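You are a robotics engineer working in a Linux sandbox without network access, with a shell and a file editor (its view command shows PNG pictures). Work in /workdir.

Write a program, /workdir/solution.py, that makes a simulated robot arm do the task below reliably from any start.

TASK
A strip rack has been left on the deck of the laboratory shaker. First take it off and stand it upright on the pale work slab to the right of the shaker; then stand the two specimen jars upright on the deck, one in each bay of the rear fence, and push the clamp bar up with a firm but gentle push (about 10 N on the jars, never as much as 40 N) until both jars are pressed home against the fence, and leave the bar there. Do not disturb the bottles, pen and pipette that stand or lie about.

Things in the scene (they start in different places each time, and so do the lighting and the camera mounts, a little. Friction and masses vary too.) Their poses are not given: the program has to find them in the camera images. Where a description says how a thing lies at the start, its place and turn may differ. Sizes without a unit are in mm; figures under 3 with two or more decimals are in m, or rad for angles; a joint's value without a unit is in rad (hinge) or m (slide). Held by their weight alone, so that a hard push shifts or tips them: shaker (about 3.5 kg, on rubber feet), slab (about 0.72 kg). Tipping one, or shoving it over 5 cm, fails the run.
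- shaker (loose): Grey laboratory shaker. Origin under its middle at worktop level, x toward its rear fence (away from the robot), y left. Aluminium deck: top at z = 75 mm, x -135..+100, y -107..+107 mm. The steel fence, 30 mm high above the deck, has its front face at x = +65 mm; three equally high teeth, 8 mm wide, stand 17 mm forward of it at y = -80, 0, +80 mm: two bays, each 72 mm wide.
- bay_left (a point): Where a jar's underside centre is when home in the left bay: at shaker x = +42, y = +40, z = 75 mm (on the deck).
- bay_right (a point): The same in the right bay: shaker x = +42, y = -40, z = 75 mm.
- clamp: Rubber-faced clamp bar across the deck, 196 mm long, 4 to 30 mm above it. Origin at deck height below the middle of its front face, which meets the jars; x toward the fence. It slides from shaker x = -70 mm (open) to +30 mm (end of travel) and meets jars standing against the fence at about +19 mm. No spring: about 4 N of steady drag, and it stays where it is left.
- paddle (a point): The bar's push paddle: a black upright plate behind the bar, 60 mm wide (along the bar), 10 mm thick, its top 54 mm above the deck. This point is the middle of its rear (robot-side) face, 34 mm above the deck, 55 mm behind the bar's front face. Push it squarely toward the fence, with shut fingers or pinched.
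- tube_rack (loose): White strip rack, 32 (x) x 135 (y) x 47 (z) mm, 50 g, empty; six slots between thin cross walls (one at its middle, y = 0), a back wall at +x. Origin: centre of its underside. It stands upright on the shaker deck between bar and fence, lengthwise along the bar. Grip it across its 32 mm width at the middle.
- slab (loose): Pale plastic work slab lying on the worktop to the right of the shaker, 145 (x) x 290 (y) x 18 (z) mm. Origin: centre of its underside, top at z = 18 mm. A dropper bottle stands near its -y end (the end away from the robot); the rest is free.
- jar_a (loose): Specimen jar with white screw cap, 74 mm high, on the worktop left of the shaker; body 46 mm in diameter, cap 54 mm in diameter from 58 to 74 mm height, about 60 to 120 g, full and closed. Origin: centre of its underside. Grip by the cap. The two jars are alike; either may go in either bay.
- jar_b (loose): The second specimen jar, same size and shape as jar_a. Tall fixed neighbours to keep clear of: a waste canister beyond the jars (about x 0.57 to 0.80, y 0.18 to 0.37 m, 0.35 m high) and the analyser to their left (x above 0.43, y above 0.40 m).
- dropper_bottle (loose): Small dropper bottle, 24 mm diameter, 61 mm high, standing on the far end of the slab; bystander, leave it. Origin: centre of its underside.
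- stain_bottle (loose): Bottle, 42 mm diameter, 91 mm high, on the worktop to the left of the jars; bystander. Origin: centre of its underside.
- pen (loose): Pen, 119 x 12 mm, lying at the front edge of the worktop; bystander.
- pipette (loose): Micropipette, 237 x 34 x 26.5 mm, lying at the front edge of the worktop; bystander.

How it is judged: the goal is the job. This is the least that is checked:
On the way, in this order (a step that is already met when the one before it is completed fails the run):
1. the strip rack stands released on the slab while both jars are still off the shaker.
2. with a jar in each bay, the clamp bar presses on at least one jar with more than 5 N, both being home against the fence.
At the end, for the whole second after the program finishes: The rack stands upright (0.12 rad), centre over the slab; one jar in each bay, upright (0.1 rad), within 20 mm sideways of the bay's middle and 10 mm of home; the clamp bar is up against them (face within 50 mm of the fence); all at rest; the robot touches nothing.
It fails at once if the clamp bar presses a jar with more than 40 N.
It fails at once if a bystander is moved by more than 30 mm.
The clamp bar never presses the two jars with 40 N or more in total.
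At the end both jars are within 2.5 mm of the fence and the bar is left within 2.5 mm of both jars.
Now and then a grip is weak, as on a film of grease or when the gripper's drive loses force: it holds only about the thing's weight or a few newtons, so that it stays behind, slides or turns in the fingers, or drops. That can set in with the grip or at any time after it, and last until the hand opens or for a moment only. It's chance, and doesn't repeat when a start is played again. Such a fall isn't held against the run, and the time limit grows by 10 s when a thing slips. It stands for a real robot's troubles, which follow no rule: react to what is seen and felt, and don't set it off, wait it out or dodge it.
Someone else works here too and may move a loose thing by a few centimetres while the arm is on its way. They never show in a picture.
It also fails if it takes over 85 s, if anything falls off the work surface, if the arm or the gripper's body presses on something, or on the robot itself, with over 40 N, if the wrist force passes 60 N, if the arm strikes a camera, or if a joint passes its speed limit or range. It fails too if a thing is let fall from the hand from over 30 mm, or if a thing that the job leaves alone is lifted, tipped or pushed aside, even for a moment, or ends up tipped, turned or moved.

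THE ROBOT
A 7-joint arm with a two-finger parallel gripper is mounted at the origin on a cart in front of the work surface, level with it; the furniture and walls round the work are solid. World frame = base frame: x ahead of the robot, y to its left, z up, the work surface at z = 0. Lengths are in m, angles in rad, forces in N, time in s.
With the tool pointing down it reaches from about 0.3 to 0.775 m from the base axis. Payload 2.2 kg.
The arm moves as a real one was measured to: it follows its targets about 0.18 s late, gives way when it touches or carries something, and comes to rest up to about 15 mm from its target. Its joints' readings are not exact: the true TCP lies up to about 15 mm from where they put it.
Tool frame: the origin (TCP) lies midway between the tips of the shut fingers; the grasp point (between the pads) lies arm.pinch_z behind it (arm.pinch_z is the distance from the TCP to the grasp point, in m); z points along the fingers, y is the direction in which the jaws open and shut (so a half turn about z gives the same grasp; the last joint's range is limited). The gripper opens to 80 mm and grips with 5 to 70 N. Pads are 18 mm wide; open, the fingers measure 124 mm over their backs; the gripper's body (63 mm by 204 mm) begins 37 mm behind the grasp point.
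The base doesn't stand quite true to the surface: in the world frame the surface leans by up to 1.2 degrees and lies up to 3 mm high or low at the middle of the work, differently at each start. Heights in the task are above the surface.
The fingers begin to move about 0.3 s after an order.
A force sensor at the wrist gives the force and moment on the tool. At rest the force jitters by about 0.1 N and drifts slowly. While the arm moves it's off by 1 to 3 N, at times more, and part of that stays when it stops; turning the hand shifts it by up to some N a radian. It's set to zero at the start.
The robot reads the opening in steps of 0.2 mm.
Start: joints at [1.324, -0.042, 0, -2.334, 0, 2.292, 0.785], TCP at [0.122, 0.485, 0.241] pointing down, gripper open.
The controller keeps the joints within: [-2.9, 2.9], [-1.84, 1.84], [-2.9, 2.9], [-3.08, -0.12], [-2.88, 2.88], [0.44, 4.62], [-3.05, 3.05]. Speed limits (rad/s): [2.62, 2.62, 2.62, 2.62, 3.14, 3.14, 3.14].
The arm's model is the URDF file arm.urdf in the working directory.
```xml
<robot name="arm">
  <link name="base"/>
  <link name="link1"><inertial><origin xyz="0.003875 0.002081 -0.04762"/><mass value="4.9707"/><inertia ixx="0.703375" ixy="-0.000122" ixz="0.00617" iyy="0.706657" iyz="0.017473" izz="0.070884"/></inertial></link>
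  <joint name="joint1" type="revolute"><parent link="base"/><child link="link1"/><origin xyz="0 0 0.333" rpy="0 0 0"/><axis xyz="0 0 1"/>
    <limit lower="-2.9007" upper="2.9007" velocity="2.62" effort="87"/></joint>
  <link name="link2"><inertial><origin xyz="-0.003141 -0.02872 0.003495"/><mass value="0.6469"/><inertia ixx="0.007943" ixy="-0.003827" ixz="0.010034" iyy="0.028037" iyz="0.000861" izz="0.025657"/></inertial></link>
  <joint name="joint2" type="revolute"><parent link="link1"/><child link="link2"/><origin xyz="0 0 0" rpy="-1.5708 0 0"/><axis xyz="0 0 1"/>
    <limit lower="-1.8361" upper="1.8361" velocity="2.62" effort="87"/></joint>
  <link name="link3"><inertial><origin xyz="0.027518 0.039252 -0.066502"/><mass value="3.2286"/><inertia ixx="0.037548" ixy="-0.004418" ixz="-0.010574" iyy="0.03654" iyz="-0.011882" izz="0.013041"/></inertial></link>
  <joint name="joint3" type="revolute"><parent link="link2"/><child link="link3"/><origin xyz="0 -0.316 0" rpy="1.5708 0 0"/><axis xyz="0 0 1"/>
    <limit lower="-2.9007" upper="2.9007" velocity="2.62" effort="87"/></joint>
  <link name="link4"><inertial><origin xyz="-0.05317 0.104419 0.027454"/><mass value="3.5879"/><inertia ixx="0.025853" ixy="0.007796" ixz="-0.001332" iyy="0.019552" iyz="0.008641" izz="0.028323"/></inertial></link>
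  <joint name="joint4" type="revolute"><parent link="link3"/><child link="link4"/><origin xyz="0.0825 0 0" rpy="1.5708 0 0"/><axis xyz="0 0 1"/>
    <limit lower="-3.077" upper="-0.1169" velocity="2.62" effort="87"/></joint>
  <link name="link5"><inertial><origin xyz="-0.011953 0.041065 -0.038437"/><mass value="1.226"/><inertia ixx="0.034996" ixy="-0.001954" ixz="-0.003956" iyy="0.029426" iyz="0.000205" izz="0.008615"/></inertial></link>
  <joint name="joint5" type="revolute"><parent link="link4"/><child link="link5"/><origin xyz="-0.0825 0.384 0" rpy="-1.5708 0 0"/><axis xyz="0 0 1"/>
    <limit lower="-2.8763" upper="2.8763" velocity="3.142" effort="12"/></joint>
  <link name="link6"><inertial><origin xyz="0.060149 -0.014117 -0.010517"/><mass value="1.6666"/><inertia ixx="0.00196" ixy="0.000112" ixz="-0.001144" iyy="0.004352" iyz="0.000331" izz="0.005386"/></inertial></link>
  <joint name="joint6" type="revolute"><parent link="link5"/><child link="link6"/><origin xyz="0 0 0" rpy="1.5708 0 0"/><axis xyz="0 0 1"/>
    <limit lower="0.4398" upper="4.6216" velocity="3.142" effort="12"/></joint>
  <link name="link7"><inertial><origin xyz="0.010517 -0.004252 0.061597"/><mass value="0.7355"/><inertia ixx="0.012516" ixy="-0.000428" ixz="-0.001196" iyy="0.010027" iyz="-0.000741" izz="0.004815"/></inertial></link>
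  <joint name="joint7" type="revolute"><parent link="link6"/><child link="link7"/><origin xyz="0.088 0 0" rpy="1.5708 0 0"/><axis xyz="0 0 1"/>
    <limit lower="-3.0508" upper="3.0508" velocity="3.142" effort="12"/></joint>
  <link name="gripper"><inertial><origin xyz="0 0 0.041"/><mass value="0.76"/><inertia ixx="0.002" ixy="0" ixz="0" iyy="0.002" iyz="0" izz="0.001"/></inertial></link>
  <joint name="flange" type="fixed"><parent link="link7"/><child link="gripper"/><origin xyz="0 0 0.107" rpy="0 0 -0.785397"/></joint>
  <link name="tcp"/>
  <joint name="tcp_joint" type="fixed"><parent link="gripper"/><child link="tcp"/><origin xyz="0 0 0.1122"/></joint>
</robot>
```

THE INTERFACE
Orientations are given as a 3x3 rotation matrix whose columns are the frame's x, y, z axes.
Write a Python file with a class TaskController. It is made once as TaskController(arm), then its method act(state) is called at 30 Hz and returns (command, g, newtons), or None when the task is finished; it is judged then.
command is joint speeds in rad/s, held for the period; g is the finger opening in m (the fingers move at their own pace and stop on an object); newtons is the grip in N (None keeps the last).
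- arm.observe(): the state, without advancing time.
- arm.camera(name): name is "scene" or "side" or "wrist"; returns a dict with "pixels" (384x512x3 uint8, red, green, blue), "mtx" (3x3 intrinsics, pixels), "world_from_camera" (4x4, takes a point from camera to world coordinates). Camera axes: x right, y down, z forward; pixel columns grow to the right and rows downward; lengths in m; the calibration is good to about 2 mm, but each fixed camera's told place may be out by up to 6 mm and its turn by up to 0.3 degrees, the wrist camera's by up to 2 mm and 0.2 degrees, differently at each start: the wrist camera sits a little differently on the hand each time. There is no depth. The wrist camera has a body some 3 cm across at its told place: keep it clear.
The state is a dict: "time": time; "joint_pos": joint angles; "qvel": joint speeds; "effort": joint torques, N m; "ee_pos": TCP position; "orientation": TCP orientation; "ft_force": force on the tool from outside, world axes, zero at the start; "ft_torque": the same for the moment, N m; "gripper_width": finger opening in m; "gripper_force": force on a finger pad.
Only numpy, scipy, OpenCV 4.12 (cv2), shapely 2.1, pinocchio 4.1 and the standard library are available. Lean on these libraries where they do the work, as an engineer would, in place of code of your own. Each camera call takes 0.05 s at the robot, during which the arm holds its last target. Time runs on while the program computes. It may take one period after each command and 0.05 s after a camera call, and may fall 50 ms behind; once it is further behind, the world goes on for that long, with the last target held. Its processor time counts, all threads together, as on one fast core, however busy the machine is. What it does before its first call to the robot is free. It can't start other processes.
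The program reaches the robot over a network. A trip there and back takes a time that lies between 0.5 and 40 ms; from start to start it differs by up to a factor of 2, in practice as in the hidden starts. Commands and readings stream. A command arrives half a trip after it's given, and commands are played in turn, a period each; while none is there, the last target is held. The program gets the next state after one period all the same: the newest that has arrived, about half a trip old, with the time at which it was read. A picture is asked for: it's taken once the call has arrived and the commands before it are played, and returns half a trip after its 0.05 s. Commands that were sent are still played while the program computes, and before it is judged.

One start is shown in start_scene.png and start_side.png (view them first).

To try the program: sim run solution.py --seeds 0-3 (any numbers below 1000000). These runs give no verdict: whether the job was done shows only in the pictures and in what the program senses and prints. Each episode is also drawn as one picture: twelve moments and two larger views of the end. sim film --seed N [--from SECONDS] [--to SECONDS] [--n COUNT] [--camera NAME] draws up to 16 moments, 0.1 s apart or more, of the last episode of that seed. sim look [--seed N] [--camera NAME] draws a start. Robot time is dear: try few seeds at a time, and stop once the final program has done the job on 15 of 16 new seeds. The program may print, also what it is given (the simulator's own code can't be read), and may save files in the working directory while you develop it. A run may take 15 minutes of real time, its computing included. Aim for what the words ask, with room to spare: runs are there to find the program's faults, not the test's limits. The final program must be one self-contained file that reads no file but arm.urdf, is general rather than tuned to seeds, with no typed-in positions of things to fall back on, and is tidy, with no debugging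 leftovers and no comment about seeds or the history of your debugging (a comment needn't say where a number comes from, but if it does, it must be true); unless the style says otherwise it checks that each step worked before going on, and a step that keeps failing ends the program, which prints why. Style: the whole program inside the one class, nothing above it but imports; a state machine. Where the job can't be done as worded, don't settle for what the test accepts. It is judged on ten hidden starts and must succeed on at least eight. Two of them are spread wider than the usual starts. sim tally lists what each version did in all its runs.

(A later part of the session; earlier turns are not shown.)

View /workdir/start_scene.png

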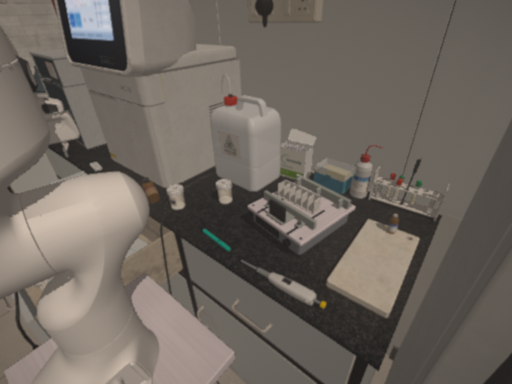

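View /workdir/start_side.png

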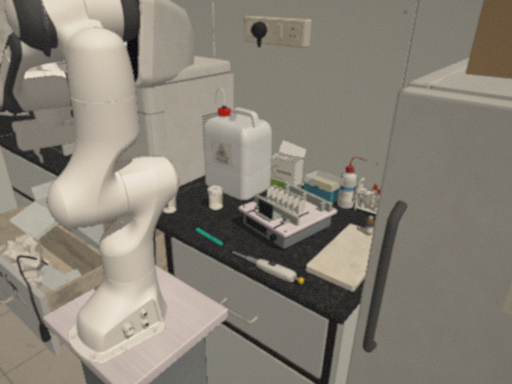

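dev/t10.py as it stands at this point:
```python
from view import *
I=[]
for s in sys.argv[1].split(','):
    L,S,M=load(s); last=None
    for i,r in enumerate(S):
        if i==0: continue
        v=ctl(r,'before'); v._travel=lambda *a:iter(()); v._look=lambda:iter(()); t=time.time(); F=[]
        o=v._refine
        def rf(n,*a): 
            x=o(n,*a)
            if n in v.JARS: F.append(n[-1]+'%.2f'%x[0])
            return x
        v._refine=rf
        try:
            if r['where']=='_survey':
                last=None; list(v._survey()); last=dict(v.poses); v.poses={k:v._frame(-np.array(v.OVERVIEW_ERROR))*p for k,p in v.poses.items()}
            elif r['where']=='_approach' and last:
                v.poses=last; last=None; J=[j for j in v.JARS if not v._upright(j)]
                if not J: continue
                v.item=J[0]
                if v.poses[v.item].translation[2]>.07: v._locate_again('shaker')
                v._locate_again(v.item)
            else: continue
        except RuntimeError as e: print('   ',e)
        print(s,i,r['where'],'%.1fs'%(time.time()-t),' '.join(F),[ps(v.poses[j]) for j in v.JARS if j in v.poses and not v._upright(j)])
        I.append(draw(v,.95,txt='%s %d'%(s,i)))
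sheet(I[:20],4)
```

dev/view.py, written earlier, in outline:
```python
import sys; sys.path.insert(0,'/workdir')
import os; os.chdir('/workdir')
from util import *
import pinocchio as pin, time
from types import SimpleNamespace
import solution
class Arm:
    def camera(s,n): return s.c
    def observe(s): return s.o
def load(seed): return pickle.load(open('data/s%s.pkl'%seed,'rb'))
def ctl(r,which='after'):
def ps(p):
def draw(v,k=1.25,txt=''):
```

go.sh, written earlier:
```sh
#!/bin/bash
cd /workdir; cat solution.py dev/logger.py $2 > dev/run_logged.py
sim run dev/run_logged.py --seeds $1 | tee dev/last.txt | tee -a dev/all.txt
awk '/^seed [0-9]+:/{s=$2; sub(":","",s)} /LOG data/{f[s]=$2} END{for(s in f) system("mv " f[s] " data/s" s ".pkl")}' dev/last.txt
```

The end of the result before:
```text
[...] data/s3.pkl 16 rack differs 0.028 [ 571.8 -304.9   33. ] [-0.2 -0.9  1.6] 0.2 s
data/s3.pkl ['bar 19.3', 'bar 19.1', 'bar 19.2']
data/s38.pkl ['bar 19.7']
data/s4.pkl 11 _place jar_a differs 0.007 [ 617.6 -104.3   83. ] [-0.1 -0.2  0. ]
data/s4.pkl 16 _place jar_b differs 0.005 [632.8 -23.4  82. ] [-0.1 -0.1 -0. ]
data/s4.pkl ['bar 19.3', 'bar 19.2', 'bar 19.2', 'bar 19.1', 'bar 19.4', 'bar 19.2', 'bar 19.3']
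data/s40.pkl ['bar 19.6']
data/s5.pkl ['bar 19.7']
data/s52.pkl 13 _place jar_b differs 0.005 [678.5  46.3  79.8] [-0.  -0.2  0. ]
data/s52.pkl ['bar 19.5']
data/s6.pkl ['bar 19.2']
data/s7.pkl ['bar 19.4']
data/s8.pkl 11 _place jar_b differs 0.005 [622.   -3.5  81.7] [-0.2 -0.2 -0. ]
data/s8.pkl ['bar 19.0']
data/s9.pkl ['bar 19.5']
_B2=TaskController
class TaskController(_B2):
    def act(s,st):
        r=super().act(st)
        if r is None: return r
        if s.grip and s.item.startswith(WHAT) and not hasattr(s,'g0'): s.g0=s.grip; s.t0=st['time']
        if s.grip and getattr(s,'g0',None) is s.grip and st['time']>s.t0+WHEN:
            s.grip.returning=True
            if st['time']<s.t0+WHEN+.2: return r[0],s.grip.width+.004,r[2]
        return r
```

```bash
cd /workdir/dev && cat > injA.py <<'EOF'
_B2=TaskController
class TaskController(_B2):
    def _set_down(s,g):
        if s.item!='rack' and not hasattr(s,'g0'):
            s.g0=1; g=g+np.r_[.02*s.poses['shaker'].rotation[:,0],0,0]; s.grip.returning=TOPPLE
            yield from s._move(s._raised(g,.04))
        yield from super()._set_down(g)
EOF
(cat injA.py; echo TOPPLE=False) > iA.py; (cat injA.py; echo TOPPLE=True) > iB.py; cp ../data/s111.pkl ../data/s1110.pkl
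./go.sh 111 dev/iA.py; ./go.sh 60 dev/iB.py
```

```text
seed 111: ran (76.3 s, 2.34 s of it while the program computed)
  peaks (forces smoothed over 0.04 s; joint_speed as a share of its limit): {'wrist_N': 15.76, 'joint_speed': 0.73}
  printed:
      7.1 s  lift failed: the grip on rack went weak
      7.1 s  (dev) weak grip felt
     19.5 s  rack placed
     30.3 s  place failed: jar_b landed on something above its place
     49.1 s  jar_b placed
     53.3 s  lift failed: the grip on jar_a went weak
     53.3 s  (dev) weak grip felt
     64.6 s  jar_a placed
     73.2 s  bar pressed with 11.5 N beyond its drag of 4.4 N
     74.7 s  done: both jars stand in their bays, the bar is 1.2 mm from home
    LOG data/r20698532.pkl
seed 111 drawn, picture: /workdir/pics/film_89_111.png
1 run
seed 60: ran (47.74 s, 3.87 s of it while the program computed)
  peaks (forces smoothed over 0.04 s; joint_speed as a share of its limit): {'wrist_N': 14.22, 'joint_speed': 0.73}
  printed:
     13.7 s  rack placed
     24.2 s  place failed: jar_b is not to be seen (match 0.44)
     26.3 s  approach failed: the hand has no room to work on jar_b
     30.1 s  approach failed: the hand has no room to work on jar_b
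     35.5 s  approach failed: the hand has no room to work on jar_b
     40.8 s  approach failed: the hand has no room to work on jar_b
     46.0 s  approach failed: the hand has no room to work on jar_b
     46.4 s  giving up: approach keeps failing, for the reasons above
    LOG data/r20777067.pkl
seed 60 drawn, picture: /workdir/pics/film_90_60.png
1 run
```

```bash
cd /workdir/dev && export OMP_NUM_THREADS=1 && python3 t10.py 60; python3 view.py 60 "[8,9,10]"
```

View /workdir/pics/o.png

```text
60 9 _survey 0.5s a0.86 a0.85 b0.22 b0.26 b0.13 b0.22 b0.23 b0.31 b0.49 b0.64 b0.63 b0.53 b0.46 b0.20 b0.22 b0.49 b0.43 b0.25 b0.50 ['[634.6 -45.2 111.4] [ 86.6  -0.9 -64.5]']
60 10 _survey 0.5s a0.85 a0.85 b0.21 b0.28 b0.30 b0.13 b0.08 b0.28 b0.47 b0.62 b0.63 b0.51 b0.21 b0.47 b0.22 b0.48 b0.43 b0.22 b0.48 ['[633.  -44.8 114.5] [ 86.6  -0.9 -64.6]']
60 11 _approach 0.1s b0.63 b0.67 b0.63 ['[634.9 -32.1  92.6] [ 86.5  -1.9 -63.5]']
60 12 _survey 0.6s a0.84 a0.84 b0.25 b0.17 b0.13 b0.21 b0.31 b0.27 b0.61 b0.46 b0.62 b0.47 b0.49 b0.20 b0.21 b0.43 b0.43 b0.39 b0.47 ['[634.2 -45.1 112.7] [ 86.6  -0.9 -64.4]']
60 13 _approach 0.1s b0.66 b0.64 b0.66 b0.46 ['[634.9 -32.   92.5] [ 86.5  -1.9 -63.6]']
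60 14 _survey 0.5s a0.85 a0.84 b0.22 b0.13 b0.27 b0.30 b0.29 b0.21 b0.62 b0.49 b0.62 b0.49 b0.20 b0.22 b0.43 b0.45 b0.51 b0.36 b0.48 ['[634.2 -45.1 112.4] [ 86.6  -0.9 -64.2]']
60 15 _approach 0.1s b0.57 b0.64 b0.57 b0.47 ['[634.8 -32.   92.5] [ 86.5  -1.9 -63.7]']
60 16 _survey 0.5s a0.85 a0.84 b0.23 b0.29 b0.12 b0.21 b0.31 b0.26 b0.61 b0.62 b0.50 b0.49 b0.20 b0.22 b0.48 b0.45 b0.42 b0.37 b0.48 ['[633.5 -45.  113.9] [ 86.6  -0.9 -64.4]']
60 17 _approach 0.1s b0.54 b0.62 b0.54 b0.51 ['[634.9 -32.   92.6] [ 86.5  -1.9 -63.5]']
8 24.2 _place jar_b w=72.2 [685.8 -42.6 230.4] [-180.     0.   150.1]
     shaker [0.83 0.83 0.83 0.83] [629.8 -17.2   5.2] [-1.5 -1.7 10.2]
     jar_b [0.22 0.4  0.37 0.42 0.44 0.35] [690.3 -42.5 111.2] [-1.8 -3.2  0.2]
9 26.4 _survey jar_b w=80.1 [439.7  -0.7 548.8] [-180.    -0.1  179.9]
     shaker [0.83] [623.6 -10.6  14.3] [-0.5 -1.1  9.5]
     clamp [0.89 0.75] [553.8 -20.7  88. ] [-0.5 -1.1  9.5]
     slab [0.91] [ 567.3 -263.2   14.1] [-0.6  0.2 88.6]
     rack [0.81 0.46 0.71] [ 538.9 -265.2   27.1] [  0.5   0.8 178.9]
     jar_a [0.86 0.85] [386.5 287.1  -2.8] [-0.2 -0.4 -0. ]
     jar_b [0.22 0.26 0.13 0.22 0.23 0.31 0.49 0.64 0.63 0.53 0.46 0.2  0.22 0.49 0.43 0.25 0.5 ] [627.6 -30.2 111.4] [ 86.6  -0.9 -64.5]
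10 27.3 _survey jar_b w=80.1 [439.6  -0.2 549.4] [-180.   -0.  180.]
     shaker [0.83] [623.6 -10.6  14.4] [-0.4 -1.   9.5]
     clamp [0.9  0.76] [553.8 -20.8  88.2] [-0.4 -1.   9.5]
     slab [0.91] [ 567.2 -263.3   13.9] [-0.6  0.3 88.5]
     rack [0.82 0.46 0.54] [ 538.7 -265.2   27.1] [  0.6   0.6 178.9]
     jar_a [0.85 0.85] [386.5 287.1  -3.1] [-0.3 -0.4 -0. ]
     jar_b [0.21 0.28 0.3  0.13 0.08 0.28 0.47 0.62 0.63 0.51 0.21 0.47 0.22 0.48 0.43 0.22 0.48] [626.  -29.8 114.5] [ 86.6  -0.9 -64.6]
```

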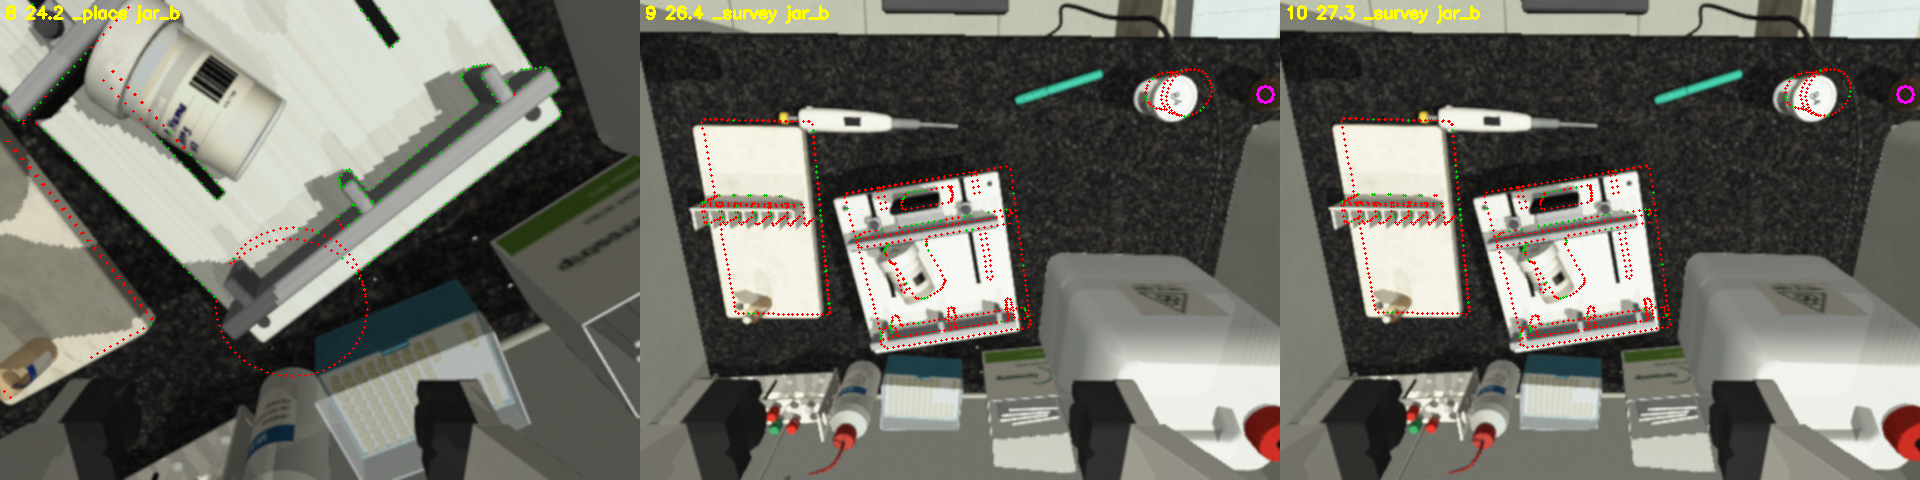

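```bash
cd /workdir/dev && export OMP_NUM_THREADS=1 && cat > t12.py <<'EOF'
from view import *
L,S,M=load(60); r=S[11]; v=ctl(r); v.hand=np.r_[r['o']['ee_pos'],3.5,0]
def rm(h,d):
    h=np.array(h); room=v._room(h,v._low_obstacles(v.item))
    for a,b,c in zip(h,d,room):
        if v._posture(a) is not None: print(np.degrees(a[3:]).round(1),round(b),c.min().round(4),c.argmin(),v._posture(v._hovering(a)) is not None, round(3*v._crowding(c[None])[0]))
v._roomiest=rm; v._grasp_pose(); print(ps(v.poses['clamp'].actInv(v.poses['jar_b'])))
EOF
python3 t12.py
```

```text
[26.4 -2.6] 603 -0.0122 0 True 127
[26.4  8.9] 401 -0.0126 0 True 135
[26.4 20.3] 199 -0.013 0 True 170
[26.4 31.8] 2 -0.0134 0 True 313
[26.4 43.2] 0 -0.0185 4 False 600
[ 74.5 -19.7  10.8] [ 85.7  -0.2 -73.8]
```

```bash
cd /workdir && awk 'length>120{print FILENAME": "FNR}' solution.py; (cd dev; OMP_NUM_THREADS=1 python3 plantest.py 0 60 | tail -2); md5sum solution.py; sim run solution.py --seeds 200-203 | tee dev/final2.txt
```

```text
flagged 0 done 60 time [42. 43. 45.] acc [6. 6. 8.] q1 -0.62
ba76a8ca3a2d2c9356df3d50da70f5ce  solution.py
seed 200: ran (52.82 s, 1.92 s of it while the program computed)
  peaks (forces smoothed over 0.04 s; joint_speed as a share of its limit): {'wrist_N': 16.04, 'joint_speed': 0.73}
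  printed:
      7.2 s  lift failed: the grip on rack went weak
     19.8 s  rack placed
     30.3 s  jar_b placed
     40.6 s  jar_a placed
     49.7 s  bar pressed with 11.6 N beyond its drag of 4.5 N
     51.3 s  done: both jars stand in their bays, the bar is 0.3 mm from home
seed 201: ran (46.48 s, 1.87 s of it while the program computed)
  peaks (forces smoothed over 0.04 s; joint_speed as a share of its limit): {'wrist_N': 15.9, 'joint_speed': 0.73}
  printed:
     13.9 s  rack placed
     24.3 s  jar_a placed
     34.3 s  jar_b placed
     43.1 s  bar pressed with 11.5 N beyond its drag of 4.0 N
     44.9 s  done: both jars stand in their bays, the bar is 0.3 mm from home
seed 202: ran (49.36 s, 1.81 s of it while the program computed)
  peaks (forces smoothed over 0.04 s; joint_speed as a share of its limit): {'wrist_N': 15.69, 'joint_speed': 0.73}
  printed:
     13.8 s  rack placed
     24.6 s  jar_b placed
     37.3 s  jar_a placed
     46.4 s  bar pressed with 11.4 N beyond its drag of 4.0 N
     47.8 s  done: both jars stand in their bays, the bar is 0.6 mm from home
seed 203: ran (58.48 s, 2.37 s of it while the program computed)
  peaks (forces smoothed over 0.04 s; joint_speed as a share of its limit): {'wrist_N': 16.04, 'joint_speed': 0.73}; upsets: ['jar_a was moved 23 mm at 15.6 s']
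  printed:
     14.2 s  rack placed
     27.5 s  jar_b placed
     31.9 s  lift failed: the grip on jar_a went weak
     46.6 s  jar_a placed
     55.4 s  bar pressed with 11.4 N beyond its drag of 4.6 N
     56.9 s  done: both jars stand in their bays, the bar is 1.0 mm from home
seed 200 drawn, picture: /workdir/pics/film_94_200.png
seed 201 drawn, picture: /workdir/pics/film_94_201.png
seed 202 drawn, picture: /workdir/pics/film_94_202.png
seed 203 drawn, picture: /workdir/pics/film_94_203.png
4 run
```

```bash
cd /workdir && sim run solution.py --seeds 204-207 | tee -a dev/final2.txt
```

```text
seed 204: ran (53.99 s, 1.71 s of it while the program computed)
  peaks (forces smoothed over 0.04 s; joint_speed as a share of its limit): {'wrist_N': 15.6, 'joint_speed': 0.73}
  printed:
     13.8 s  rack placed
     24.5 s  jar_b placed
     39.2 s  jar_a placed
     51.0 s  bar pressed with 11.5 N beyond its drag of 4.5 N
     52.4 s  done: both jars stand in their bays, the bar is 0.8 mm from home
seed 205: ran (48.52 s, 1.97 s of it while the program computed)
  peaks (forces smoothed over 0.04 s; joint_speed as a share of its limit): {'wrist_N': 15.71, 'joint_speed': 0.73}; upsets: ['jar_a was moved 21 mm at 15.5 s']
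  printed:
     14.1 s  rack placed
     24.8 s  jar_a placed
     36.5 s  jar_b placed
     45.4 s  bar pressed with 11.4 N beyond its drag of 4.5 N
     47.0 s  done: both jars stand in their bays, the bar is 0.4 mm from home
seed 206: ran (48.06 s, 2.06 s of it while the program computed)
  peaks (forces smoothed over 0.04 s; joint_speed as a share of its limit): {'wrist_N': 16.19, 'joint_speed': 0.73}; upsets: ['jar_a was moved 22 mm at 15.8 s']
  printed:
     14.2 s  rack placed
     26.1 s  jar_b placed
     36.3 s  jar_a placed
     45.0 s  bar pressed with 11.4 N beyond its drag of 4.8 N
     46.5 s  done: both jars stand in their bays, the bar is 0.6 mm from home
seed 207: ran (51.7 s, 1.85 s of it while the program computed)
  peaks (forces smoothed over 0.04 s; joint_speed as a share of its limit): {'wrist_N': 15.65, 'joint_speed': 0.73}; upsets: ['jar_a was moved 16 mm at 14.9 s']
  printed:
     13.5 s  rack placed
     24.1 s  jar_a placed
     37.4 s  jar_b placed
     48.7 s  bar pressed with 11.5 N beyond its drag of 3.8 N
     50.2 s  done: both jars stand in their bays, the bar is 0.4 mm from home
seed 204 drawn, picture: /workdir/pics/film_98_204.png
seed 205 drawn, picture: /workdir/pics/film_98_205.png
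seed 206 drawn, picture: /workdir/pics/film_98_206.png
seed 207 drawn, picture: /workdir/pics/film_98_207.png
4 run
```

View /workdir/pics/film_98_204.png

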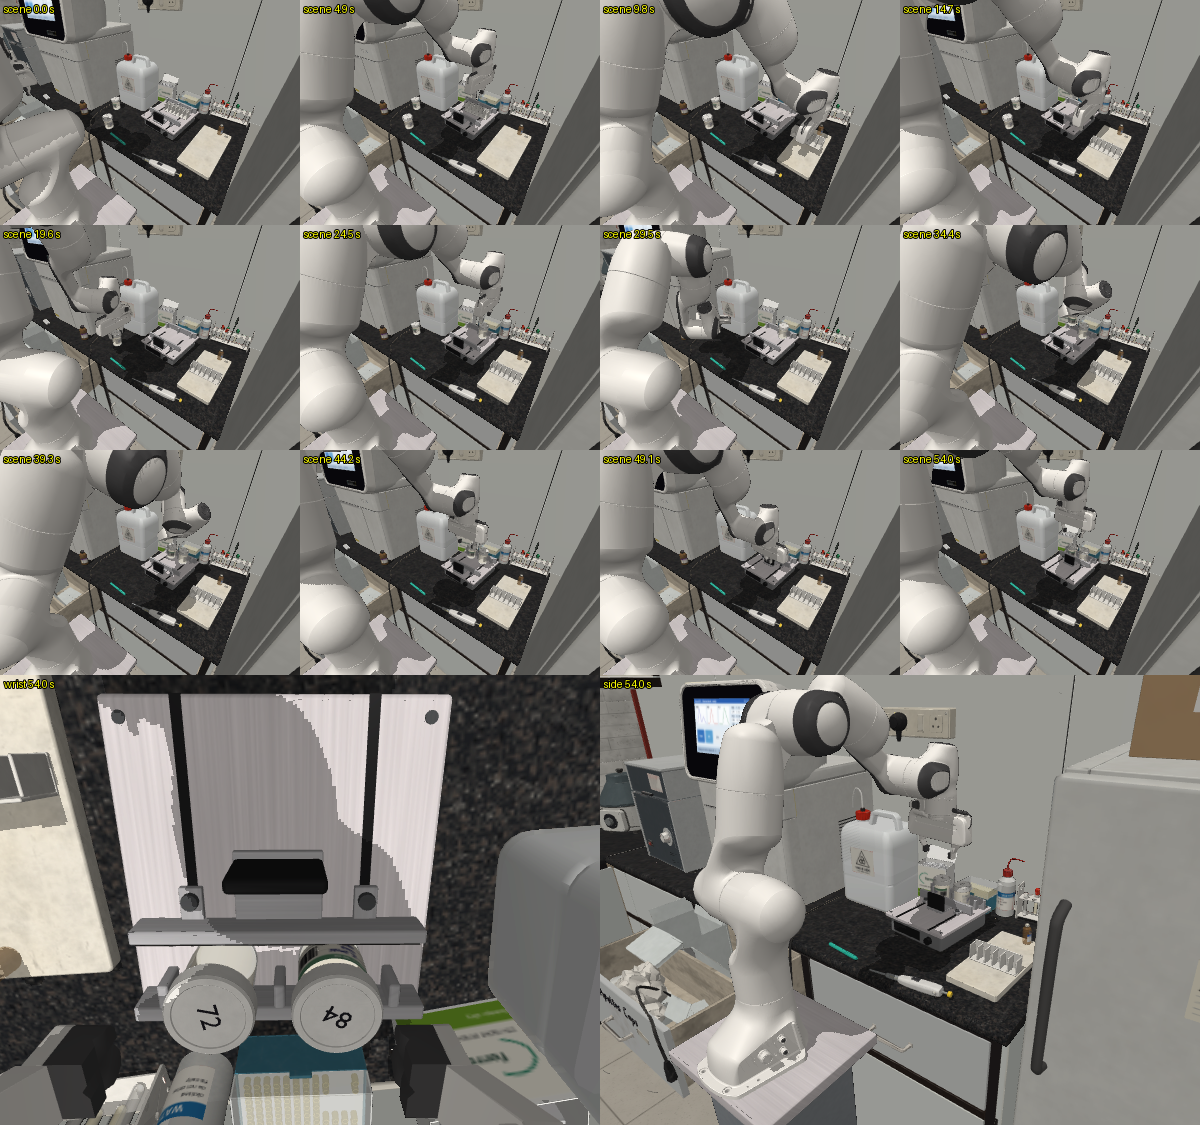

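```bash
cd /workdir && sim run solution.py --seeds 208-211 | tee -a dev/final2.txt
```

```text
seed 208: ran (46.81 s, 1.7 s of it while the program computed)
  peaks (forces smoothed over 0.04 s; joint_speed as a share of its limit): {'wrist_N': 16.08, 'joint_speed': 0.73}
  printed:
     13.6 s  rack placed
     24.0 s  jar_b placed
     34.7 s  jar_a placed
     43.6 s  bar pressed with 11.5 N beyond its drag of 5.1 N
     45.2 s  done: both jars stand in their bays, the bar is 0.6 mm from home
seed 209: ran (47.13 s, 1.69 s of it while the program computed)
  peaks (forces smoothed over 0.04 s; joint_speed as a share of its limit): {'wrist_N': 15.91, 'joint_speed': 0.73}
  printed:
     13.7 s  rack placed
     24.5 s  jar_b placed
     35.1 s  jar_a placed
     44.1 s  bar pressed with 11.5 N beyond its drag of 4.8 N
     45.6 s  done: both jars stand in their bays, the bar is 0.2 mm from home
seed 210: ran (46.73 s, 1.77 s of it while the program computed)
  peaks (forces smoothed over 0.04 s; joint_speed as a share of its limit): {'wrist_N': 16.26, 'joint_speed': 0.73}; upsets: ['jar_a was moved 23 mm at 15.2 s']
  printed:
     13.8 s  rack placed
     24.4 s  jar_a placed
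     34.5 s  jar_b placed
     43.7 s  bar pressed with 11.5 N beyond its drag of 4.6 N
     45.2 s  done: both jars stand in their bays, the bar is 0.7 mm from home
seed 211: ran (51.7 s, 1.77 s of it while the program computed)
  peaks (forces smoothed over 0.04 s; joint_speed as a share of its limit): {'wrist_N': 15.79, 'joint_speed': 0.73}; upsets: ['jar_a was moved 22 mm at 15.1 s']
  printed:
     13.5 s  rack placed
     24.1 s  jar_a placed
     28.3 s  lift failed: the grip on jar_b went weak
     39.9 s  jar_b placed
     48.6 s  bar pressed with 11.4 N beyond its drag of 4.0 N
     50.2 s  done: both jars stand in their bays, the bar is 0.6 mm from home
seed 208 drawn, picture: /workdir/pics/film_102_208.png
seed 209 drawn, picture: /workdir/pics/film_102_209.png
seed 210 drawn, picture: /workdir/pics/film_102_210.png
seed 211 drawn, picture: /workdir/pics/film_102_211.png
4 run
```

```bash
cd /workdir && sim run solution.py --seeds 212-215 | tee -a dev/final2.txt
```

```text
seed 212: ran (60.28 s, 2.23 s of it while the program computed)
  peaks (forces smoothed over 0.04 s; joint_speed as a share of its limit): {'wrist_N': 15.98, 'joint_speed': 0.73}
  printed:
     14.4 s  rack placed
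     19.0 s  lift failed: the grip on jar_b went weak
     30.9 s  jar_b placed
     35.3 s  lift failed: the grip on jar_a went weak
     48.5 s  jar_a placed
     57.2 s  bar pressed with 11.5 N beyond its drag of 4.6 N
     58.8 s  done: both jars stand in their bays, the bar is 0.5 mm from home
seed 213: ran (46.89 s, 1.81 s of it while the program computed)
  peaks (forces smoothed over 0.04 s; joint_speed as a share of its limit): {'wrist_N': 16.07, 'joint_speed': 0.73}
  printed:
     14.0 s  rack placed
     24.7 s  jar_a placed
     35.1 s  jar_b placed
     43.8 s  bar pressed with 11.4 N beyond its drag of 4.8 N
     45.3 s  done: both jars stand in their bays, the bar is 0.8 mm from home
seed 214: ran (47.83 s, 1.89 s of it while the program computed)
  peaks (forces smoothed over 0.04 s; joint_speed as a share of its limit): {'wrist_N': 16.14, 'joint_speed': 0.73}; upsets: ['jar_a was moved 24 mm at 15.3 s']
  printed:
     14.0 s  rack placed
     24.6 s  jar_b placed
     35.4 s  jar_a placed
     44.7 s  bar pressed with 11.4 N beyond its drag of 5.0 N
     46.3 s  done: both jars stand in their bays, the bar is 0.8 mm from home
seed 215: ran (59.85 s, 2.14 s of it while the program computed)
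  peaks (forces smoothed over 0.04 s; joint_speed as a share of its limit): {'wrist_N': 15.47, 'joint_speed': 0.73}; upsets: ['jar_a was moved 25 mm at 20.9 s']
  printed:
      7.4 s  lift failed: the grip on rack went weak
     19.6 s  rack placed
     25.3 s  lift failed: the grip on jar_b went weak
     37.2 s  jar_b placed
     47.8 s  jar_a placed
     56.8 s  bar pressed with 11.4 N beyond its drag of 4.3 N
     58.3 s  done: both jars stand in their bays, the bar is 0.9 mm from home
seed 212 drawn, picture: /workdir/pics/film_106_212.png
seed 213 drawn, picture: /workdir/pics/film_106_213.png
seed 214 drawn, picture: /workdir/pics/film_106_214.png
seed 215 drawn, picture: /workdir/pics/film_106_215.png
4 run
```

```bash
cd /workdir && python3 - <<'EOF'
import cv2,glob,numpy as np
T=[]
for s in range(200,216):
    im=cv2.imread(glob.glob(f'pics/film_*_{s}.png')[0])
    a,b=im[85:215,65:265],im[450+85:450+215,965:1165]
    z=lambda x:cv2.resize(x,(360,234),interpolation=cv2.INTER_CUBIC)
    t=np.hstack([z(a),z(b),cv2.resize(im[760:1110,80:480],(268,234),interpolation=cv2.INTER_AREA)]); cv2.putText(t,str(s),(5,225),0,.8,(0,255,255),2); T.append(t)
cv2.imwrite('pics/o.png',np.vstack([np.hstack(T[i:i+2]) for i in range(0,16,2)]))
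EOF
md5sum solution.py; sim tally | tail -25; grep -n -i -E "seed|debug|todo|open\(" solution.py
```

View /workdir/pics/o.png

```text
ba76a8ca3a2d2c9356df3d50da70f5ce  solution.py
versions 1-8: 55 runs
version 9, dev/p3.py: 1 runs, on seeds 11; peak wrist force 4 N, highest fall 0 mm, largest shift of a thing to be left alone 0 mm
version 10, dev/run_logged.py: 7 runs, on seeds 5,9-14; peak wrist force 16 N, highest fall 0 mm, largest shift of a thing to be left alone 2 mm
version 11, dev/run_logged.py: 8 runs, on seeds 5,14-16,20,38,40,52; peak wrist force 16 N, highest fall 0 mm, largest shift of a thing to be left alone 2 mm
version 12, dev/run_logged.py: 1 runs, on seeds 21; peak wrist force 15 N, highest fall 127 mm, largest shift of a thing to be left alone 89 mm
version 13, dev/run_logged.py: 1 runs, on seeds 22; peak wrist force 16 N, highest fall 50 mm, largest shift of a thing to be left alone 0 mm
version 14, dev/run_logged.py: 1 runs, on seeds 23; peak wrist force 15 N, highest fall 37 mm, largest shift of a thing to be left alone 1 mm
version 15, dev/run_logged.py: 1 runs, on seeds 24; peak wrist force 16 N, highest fall 37 mm, largest shift of a thing to be left alone 0 mm
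version 16, solution.py: 12 runs, on seeds 100-111; peak wrist force 26 N, highest fall 4 mm, largest shift of a thing to be left alone 2 mm
version 17, dev/run_logged.py: 1 runs, on seeds 111; peak wrist force 26 N, highest fall 2 mm, largest shift of a thing to be left alone 2 mm
version 18, dev/run_logged.py: 1 runs, on seeds 111; peak wrist force 16 N, highest fall 0 mm, largest shift of a thing to be left alone 2 mm
version 19, dev/run_logged.py: 1 runs, on seeds 60; peak wrist force 14 N, highest fall 4 mm, largest shift of a thing to be left alone 0 mm
version 20, solution.py as it stands: 16 runs, on seeds 200-215; peak wrist force 16 N, highest fall 0 mm, largest shift of a thing to be left alone 2 mm
```

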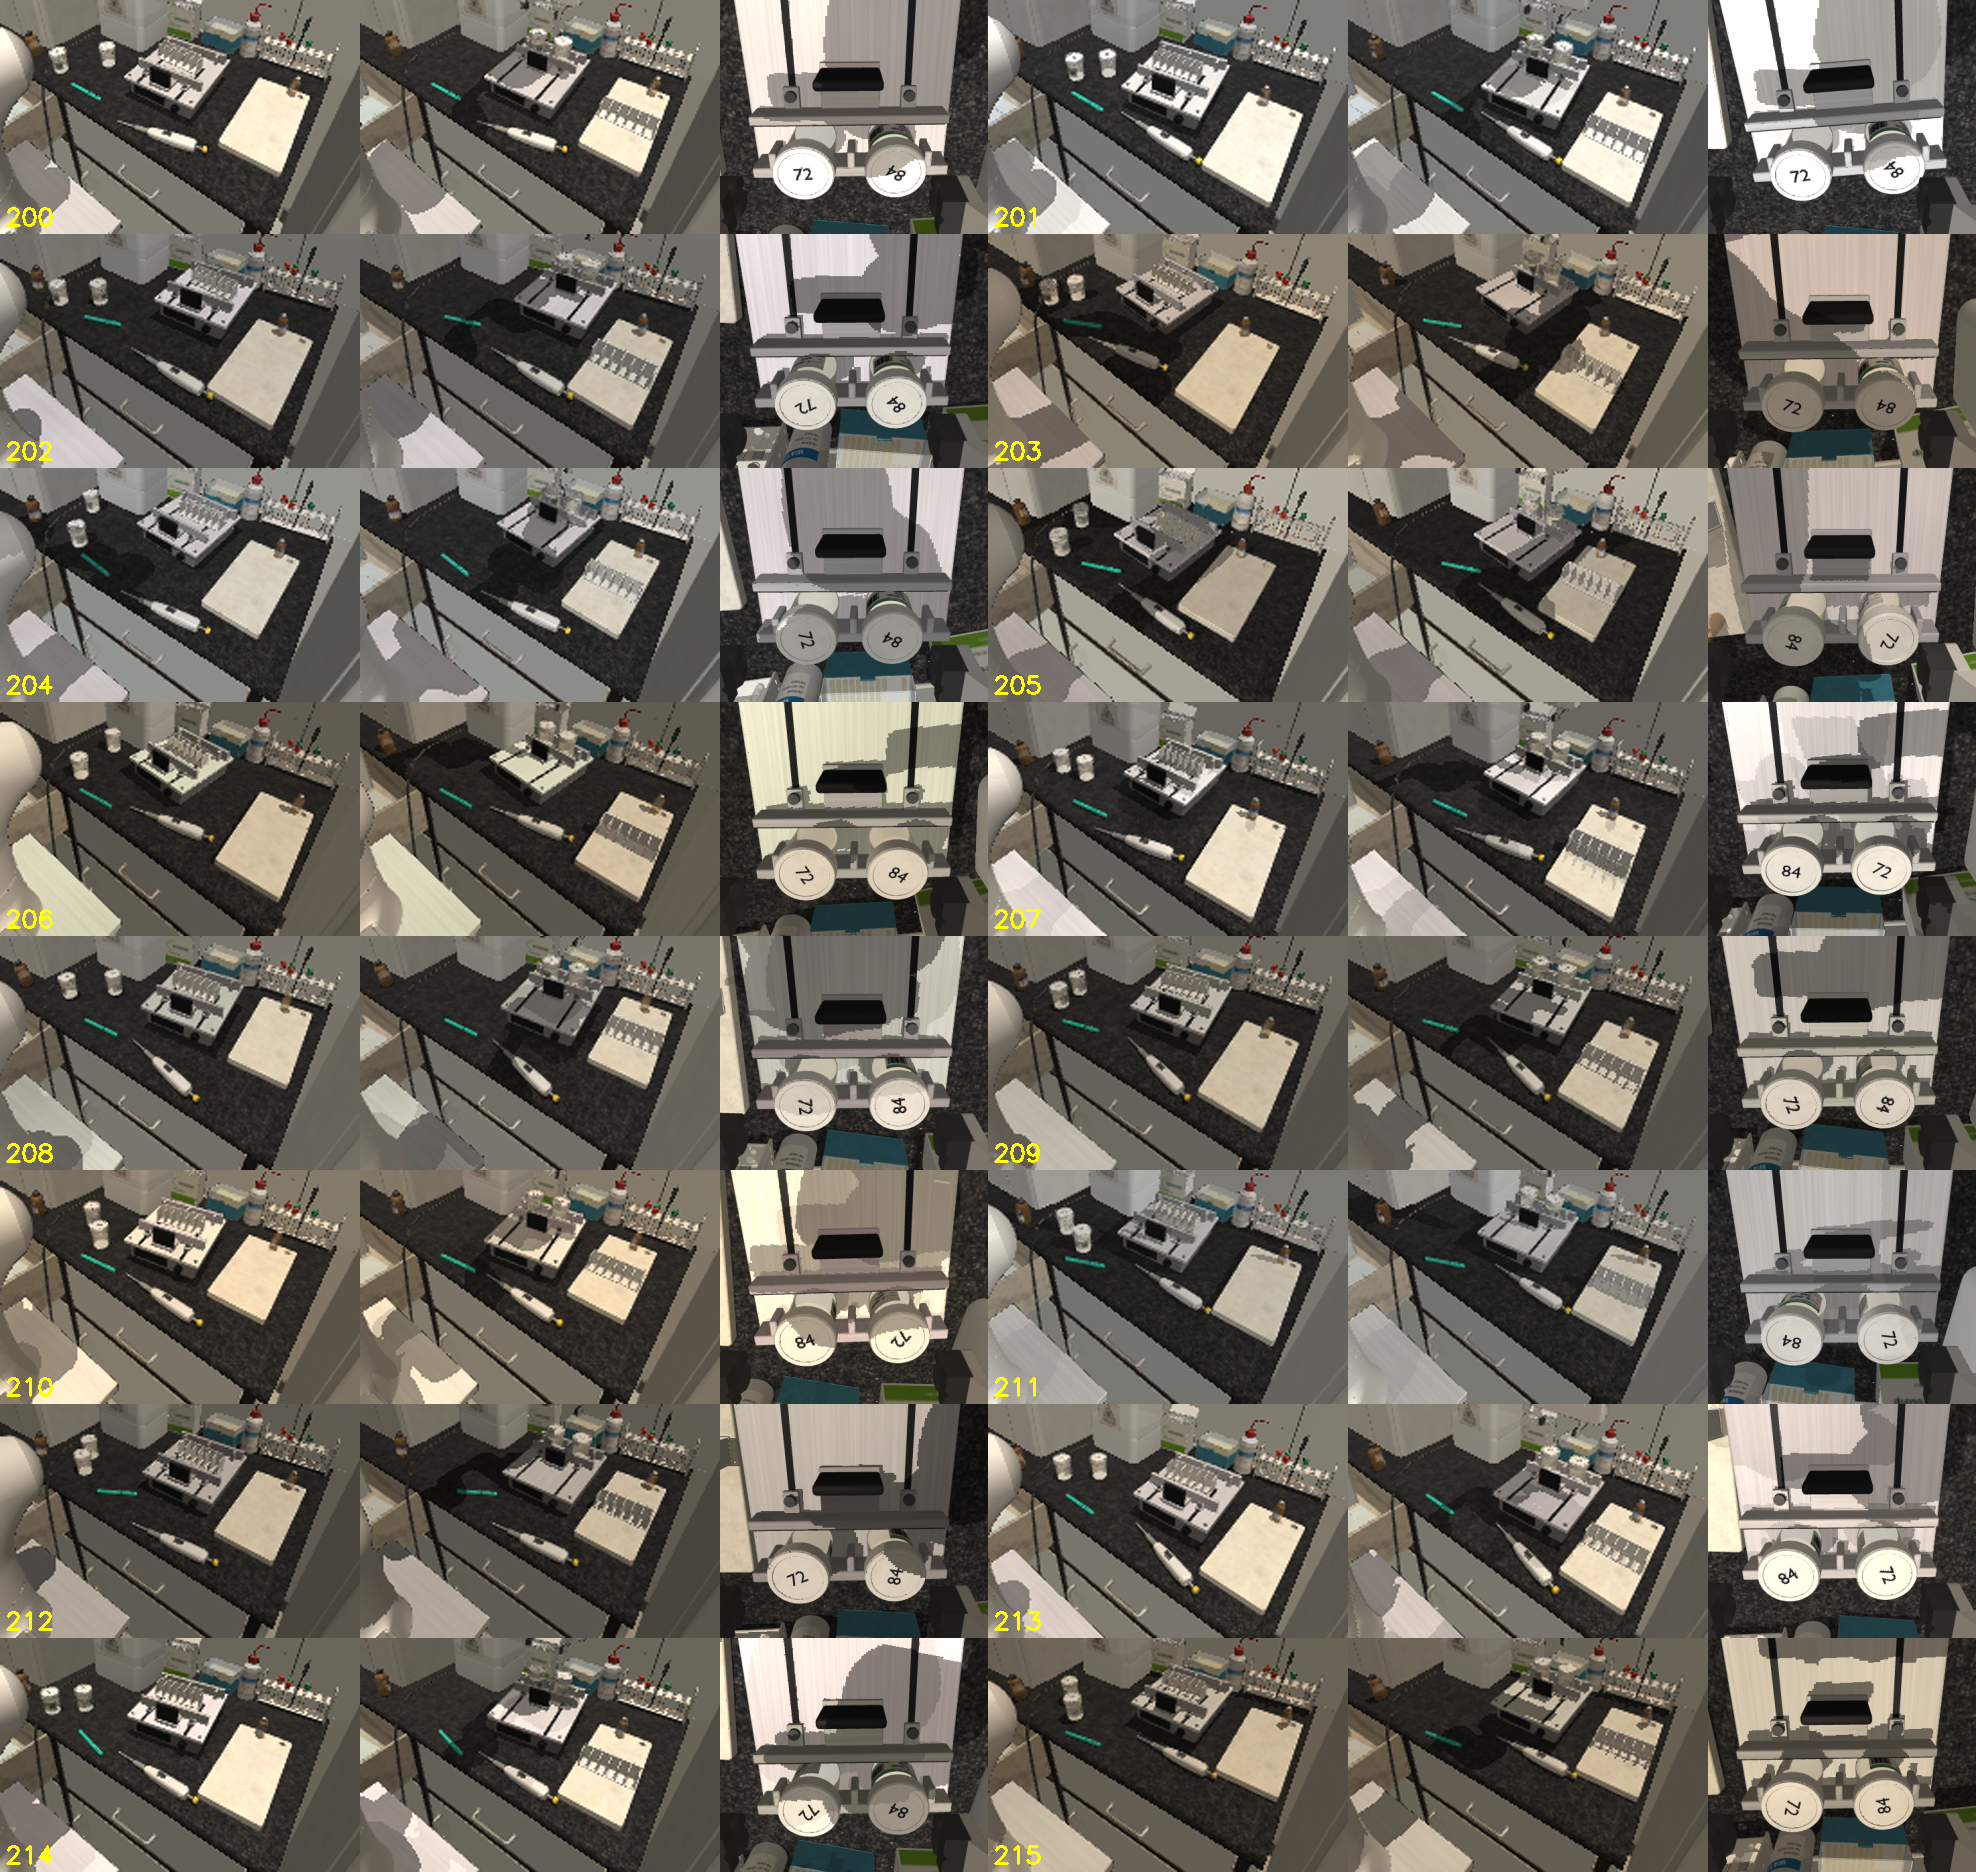

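```bash
cd /workdir && cat > dev/still.py <<'EOF'
import numpy as np
class TaskController:
    def __init__(s,arm): pass
    def act(s,st): return None if st['time']>20 else (np.zeros(7),.08,None)
EOF
sim run dev/still.py --seeds 111 | head -3; sim tally | tail -2; md5sum solution.py
```

```text
seed 111: ran (21.33 s)
  peaks (forces smoothed over 0.04 s; joint_speed as a share of its limit): {'wrist_N': 0.03, 'joint_speed': 0.0}
seed 111 drawn, picture: /workdir/pics/film_107_111.png
version 20, solution.py as it stands: 16 runs, on seeds 200-215; peak wrist force 16 N, highest fall 0 mm, largest shift of a thing to be left alone 2 mm
version 21, dev/still.py: 1 runs, on seeds 111; peak wrist force 0 N, highest fall 0 mm, largest shift of a thing to be left alone 2 mm
ba76a8ca3a2d2c9356df3d50da70f5ce  solution.py
```

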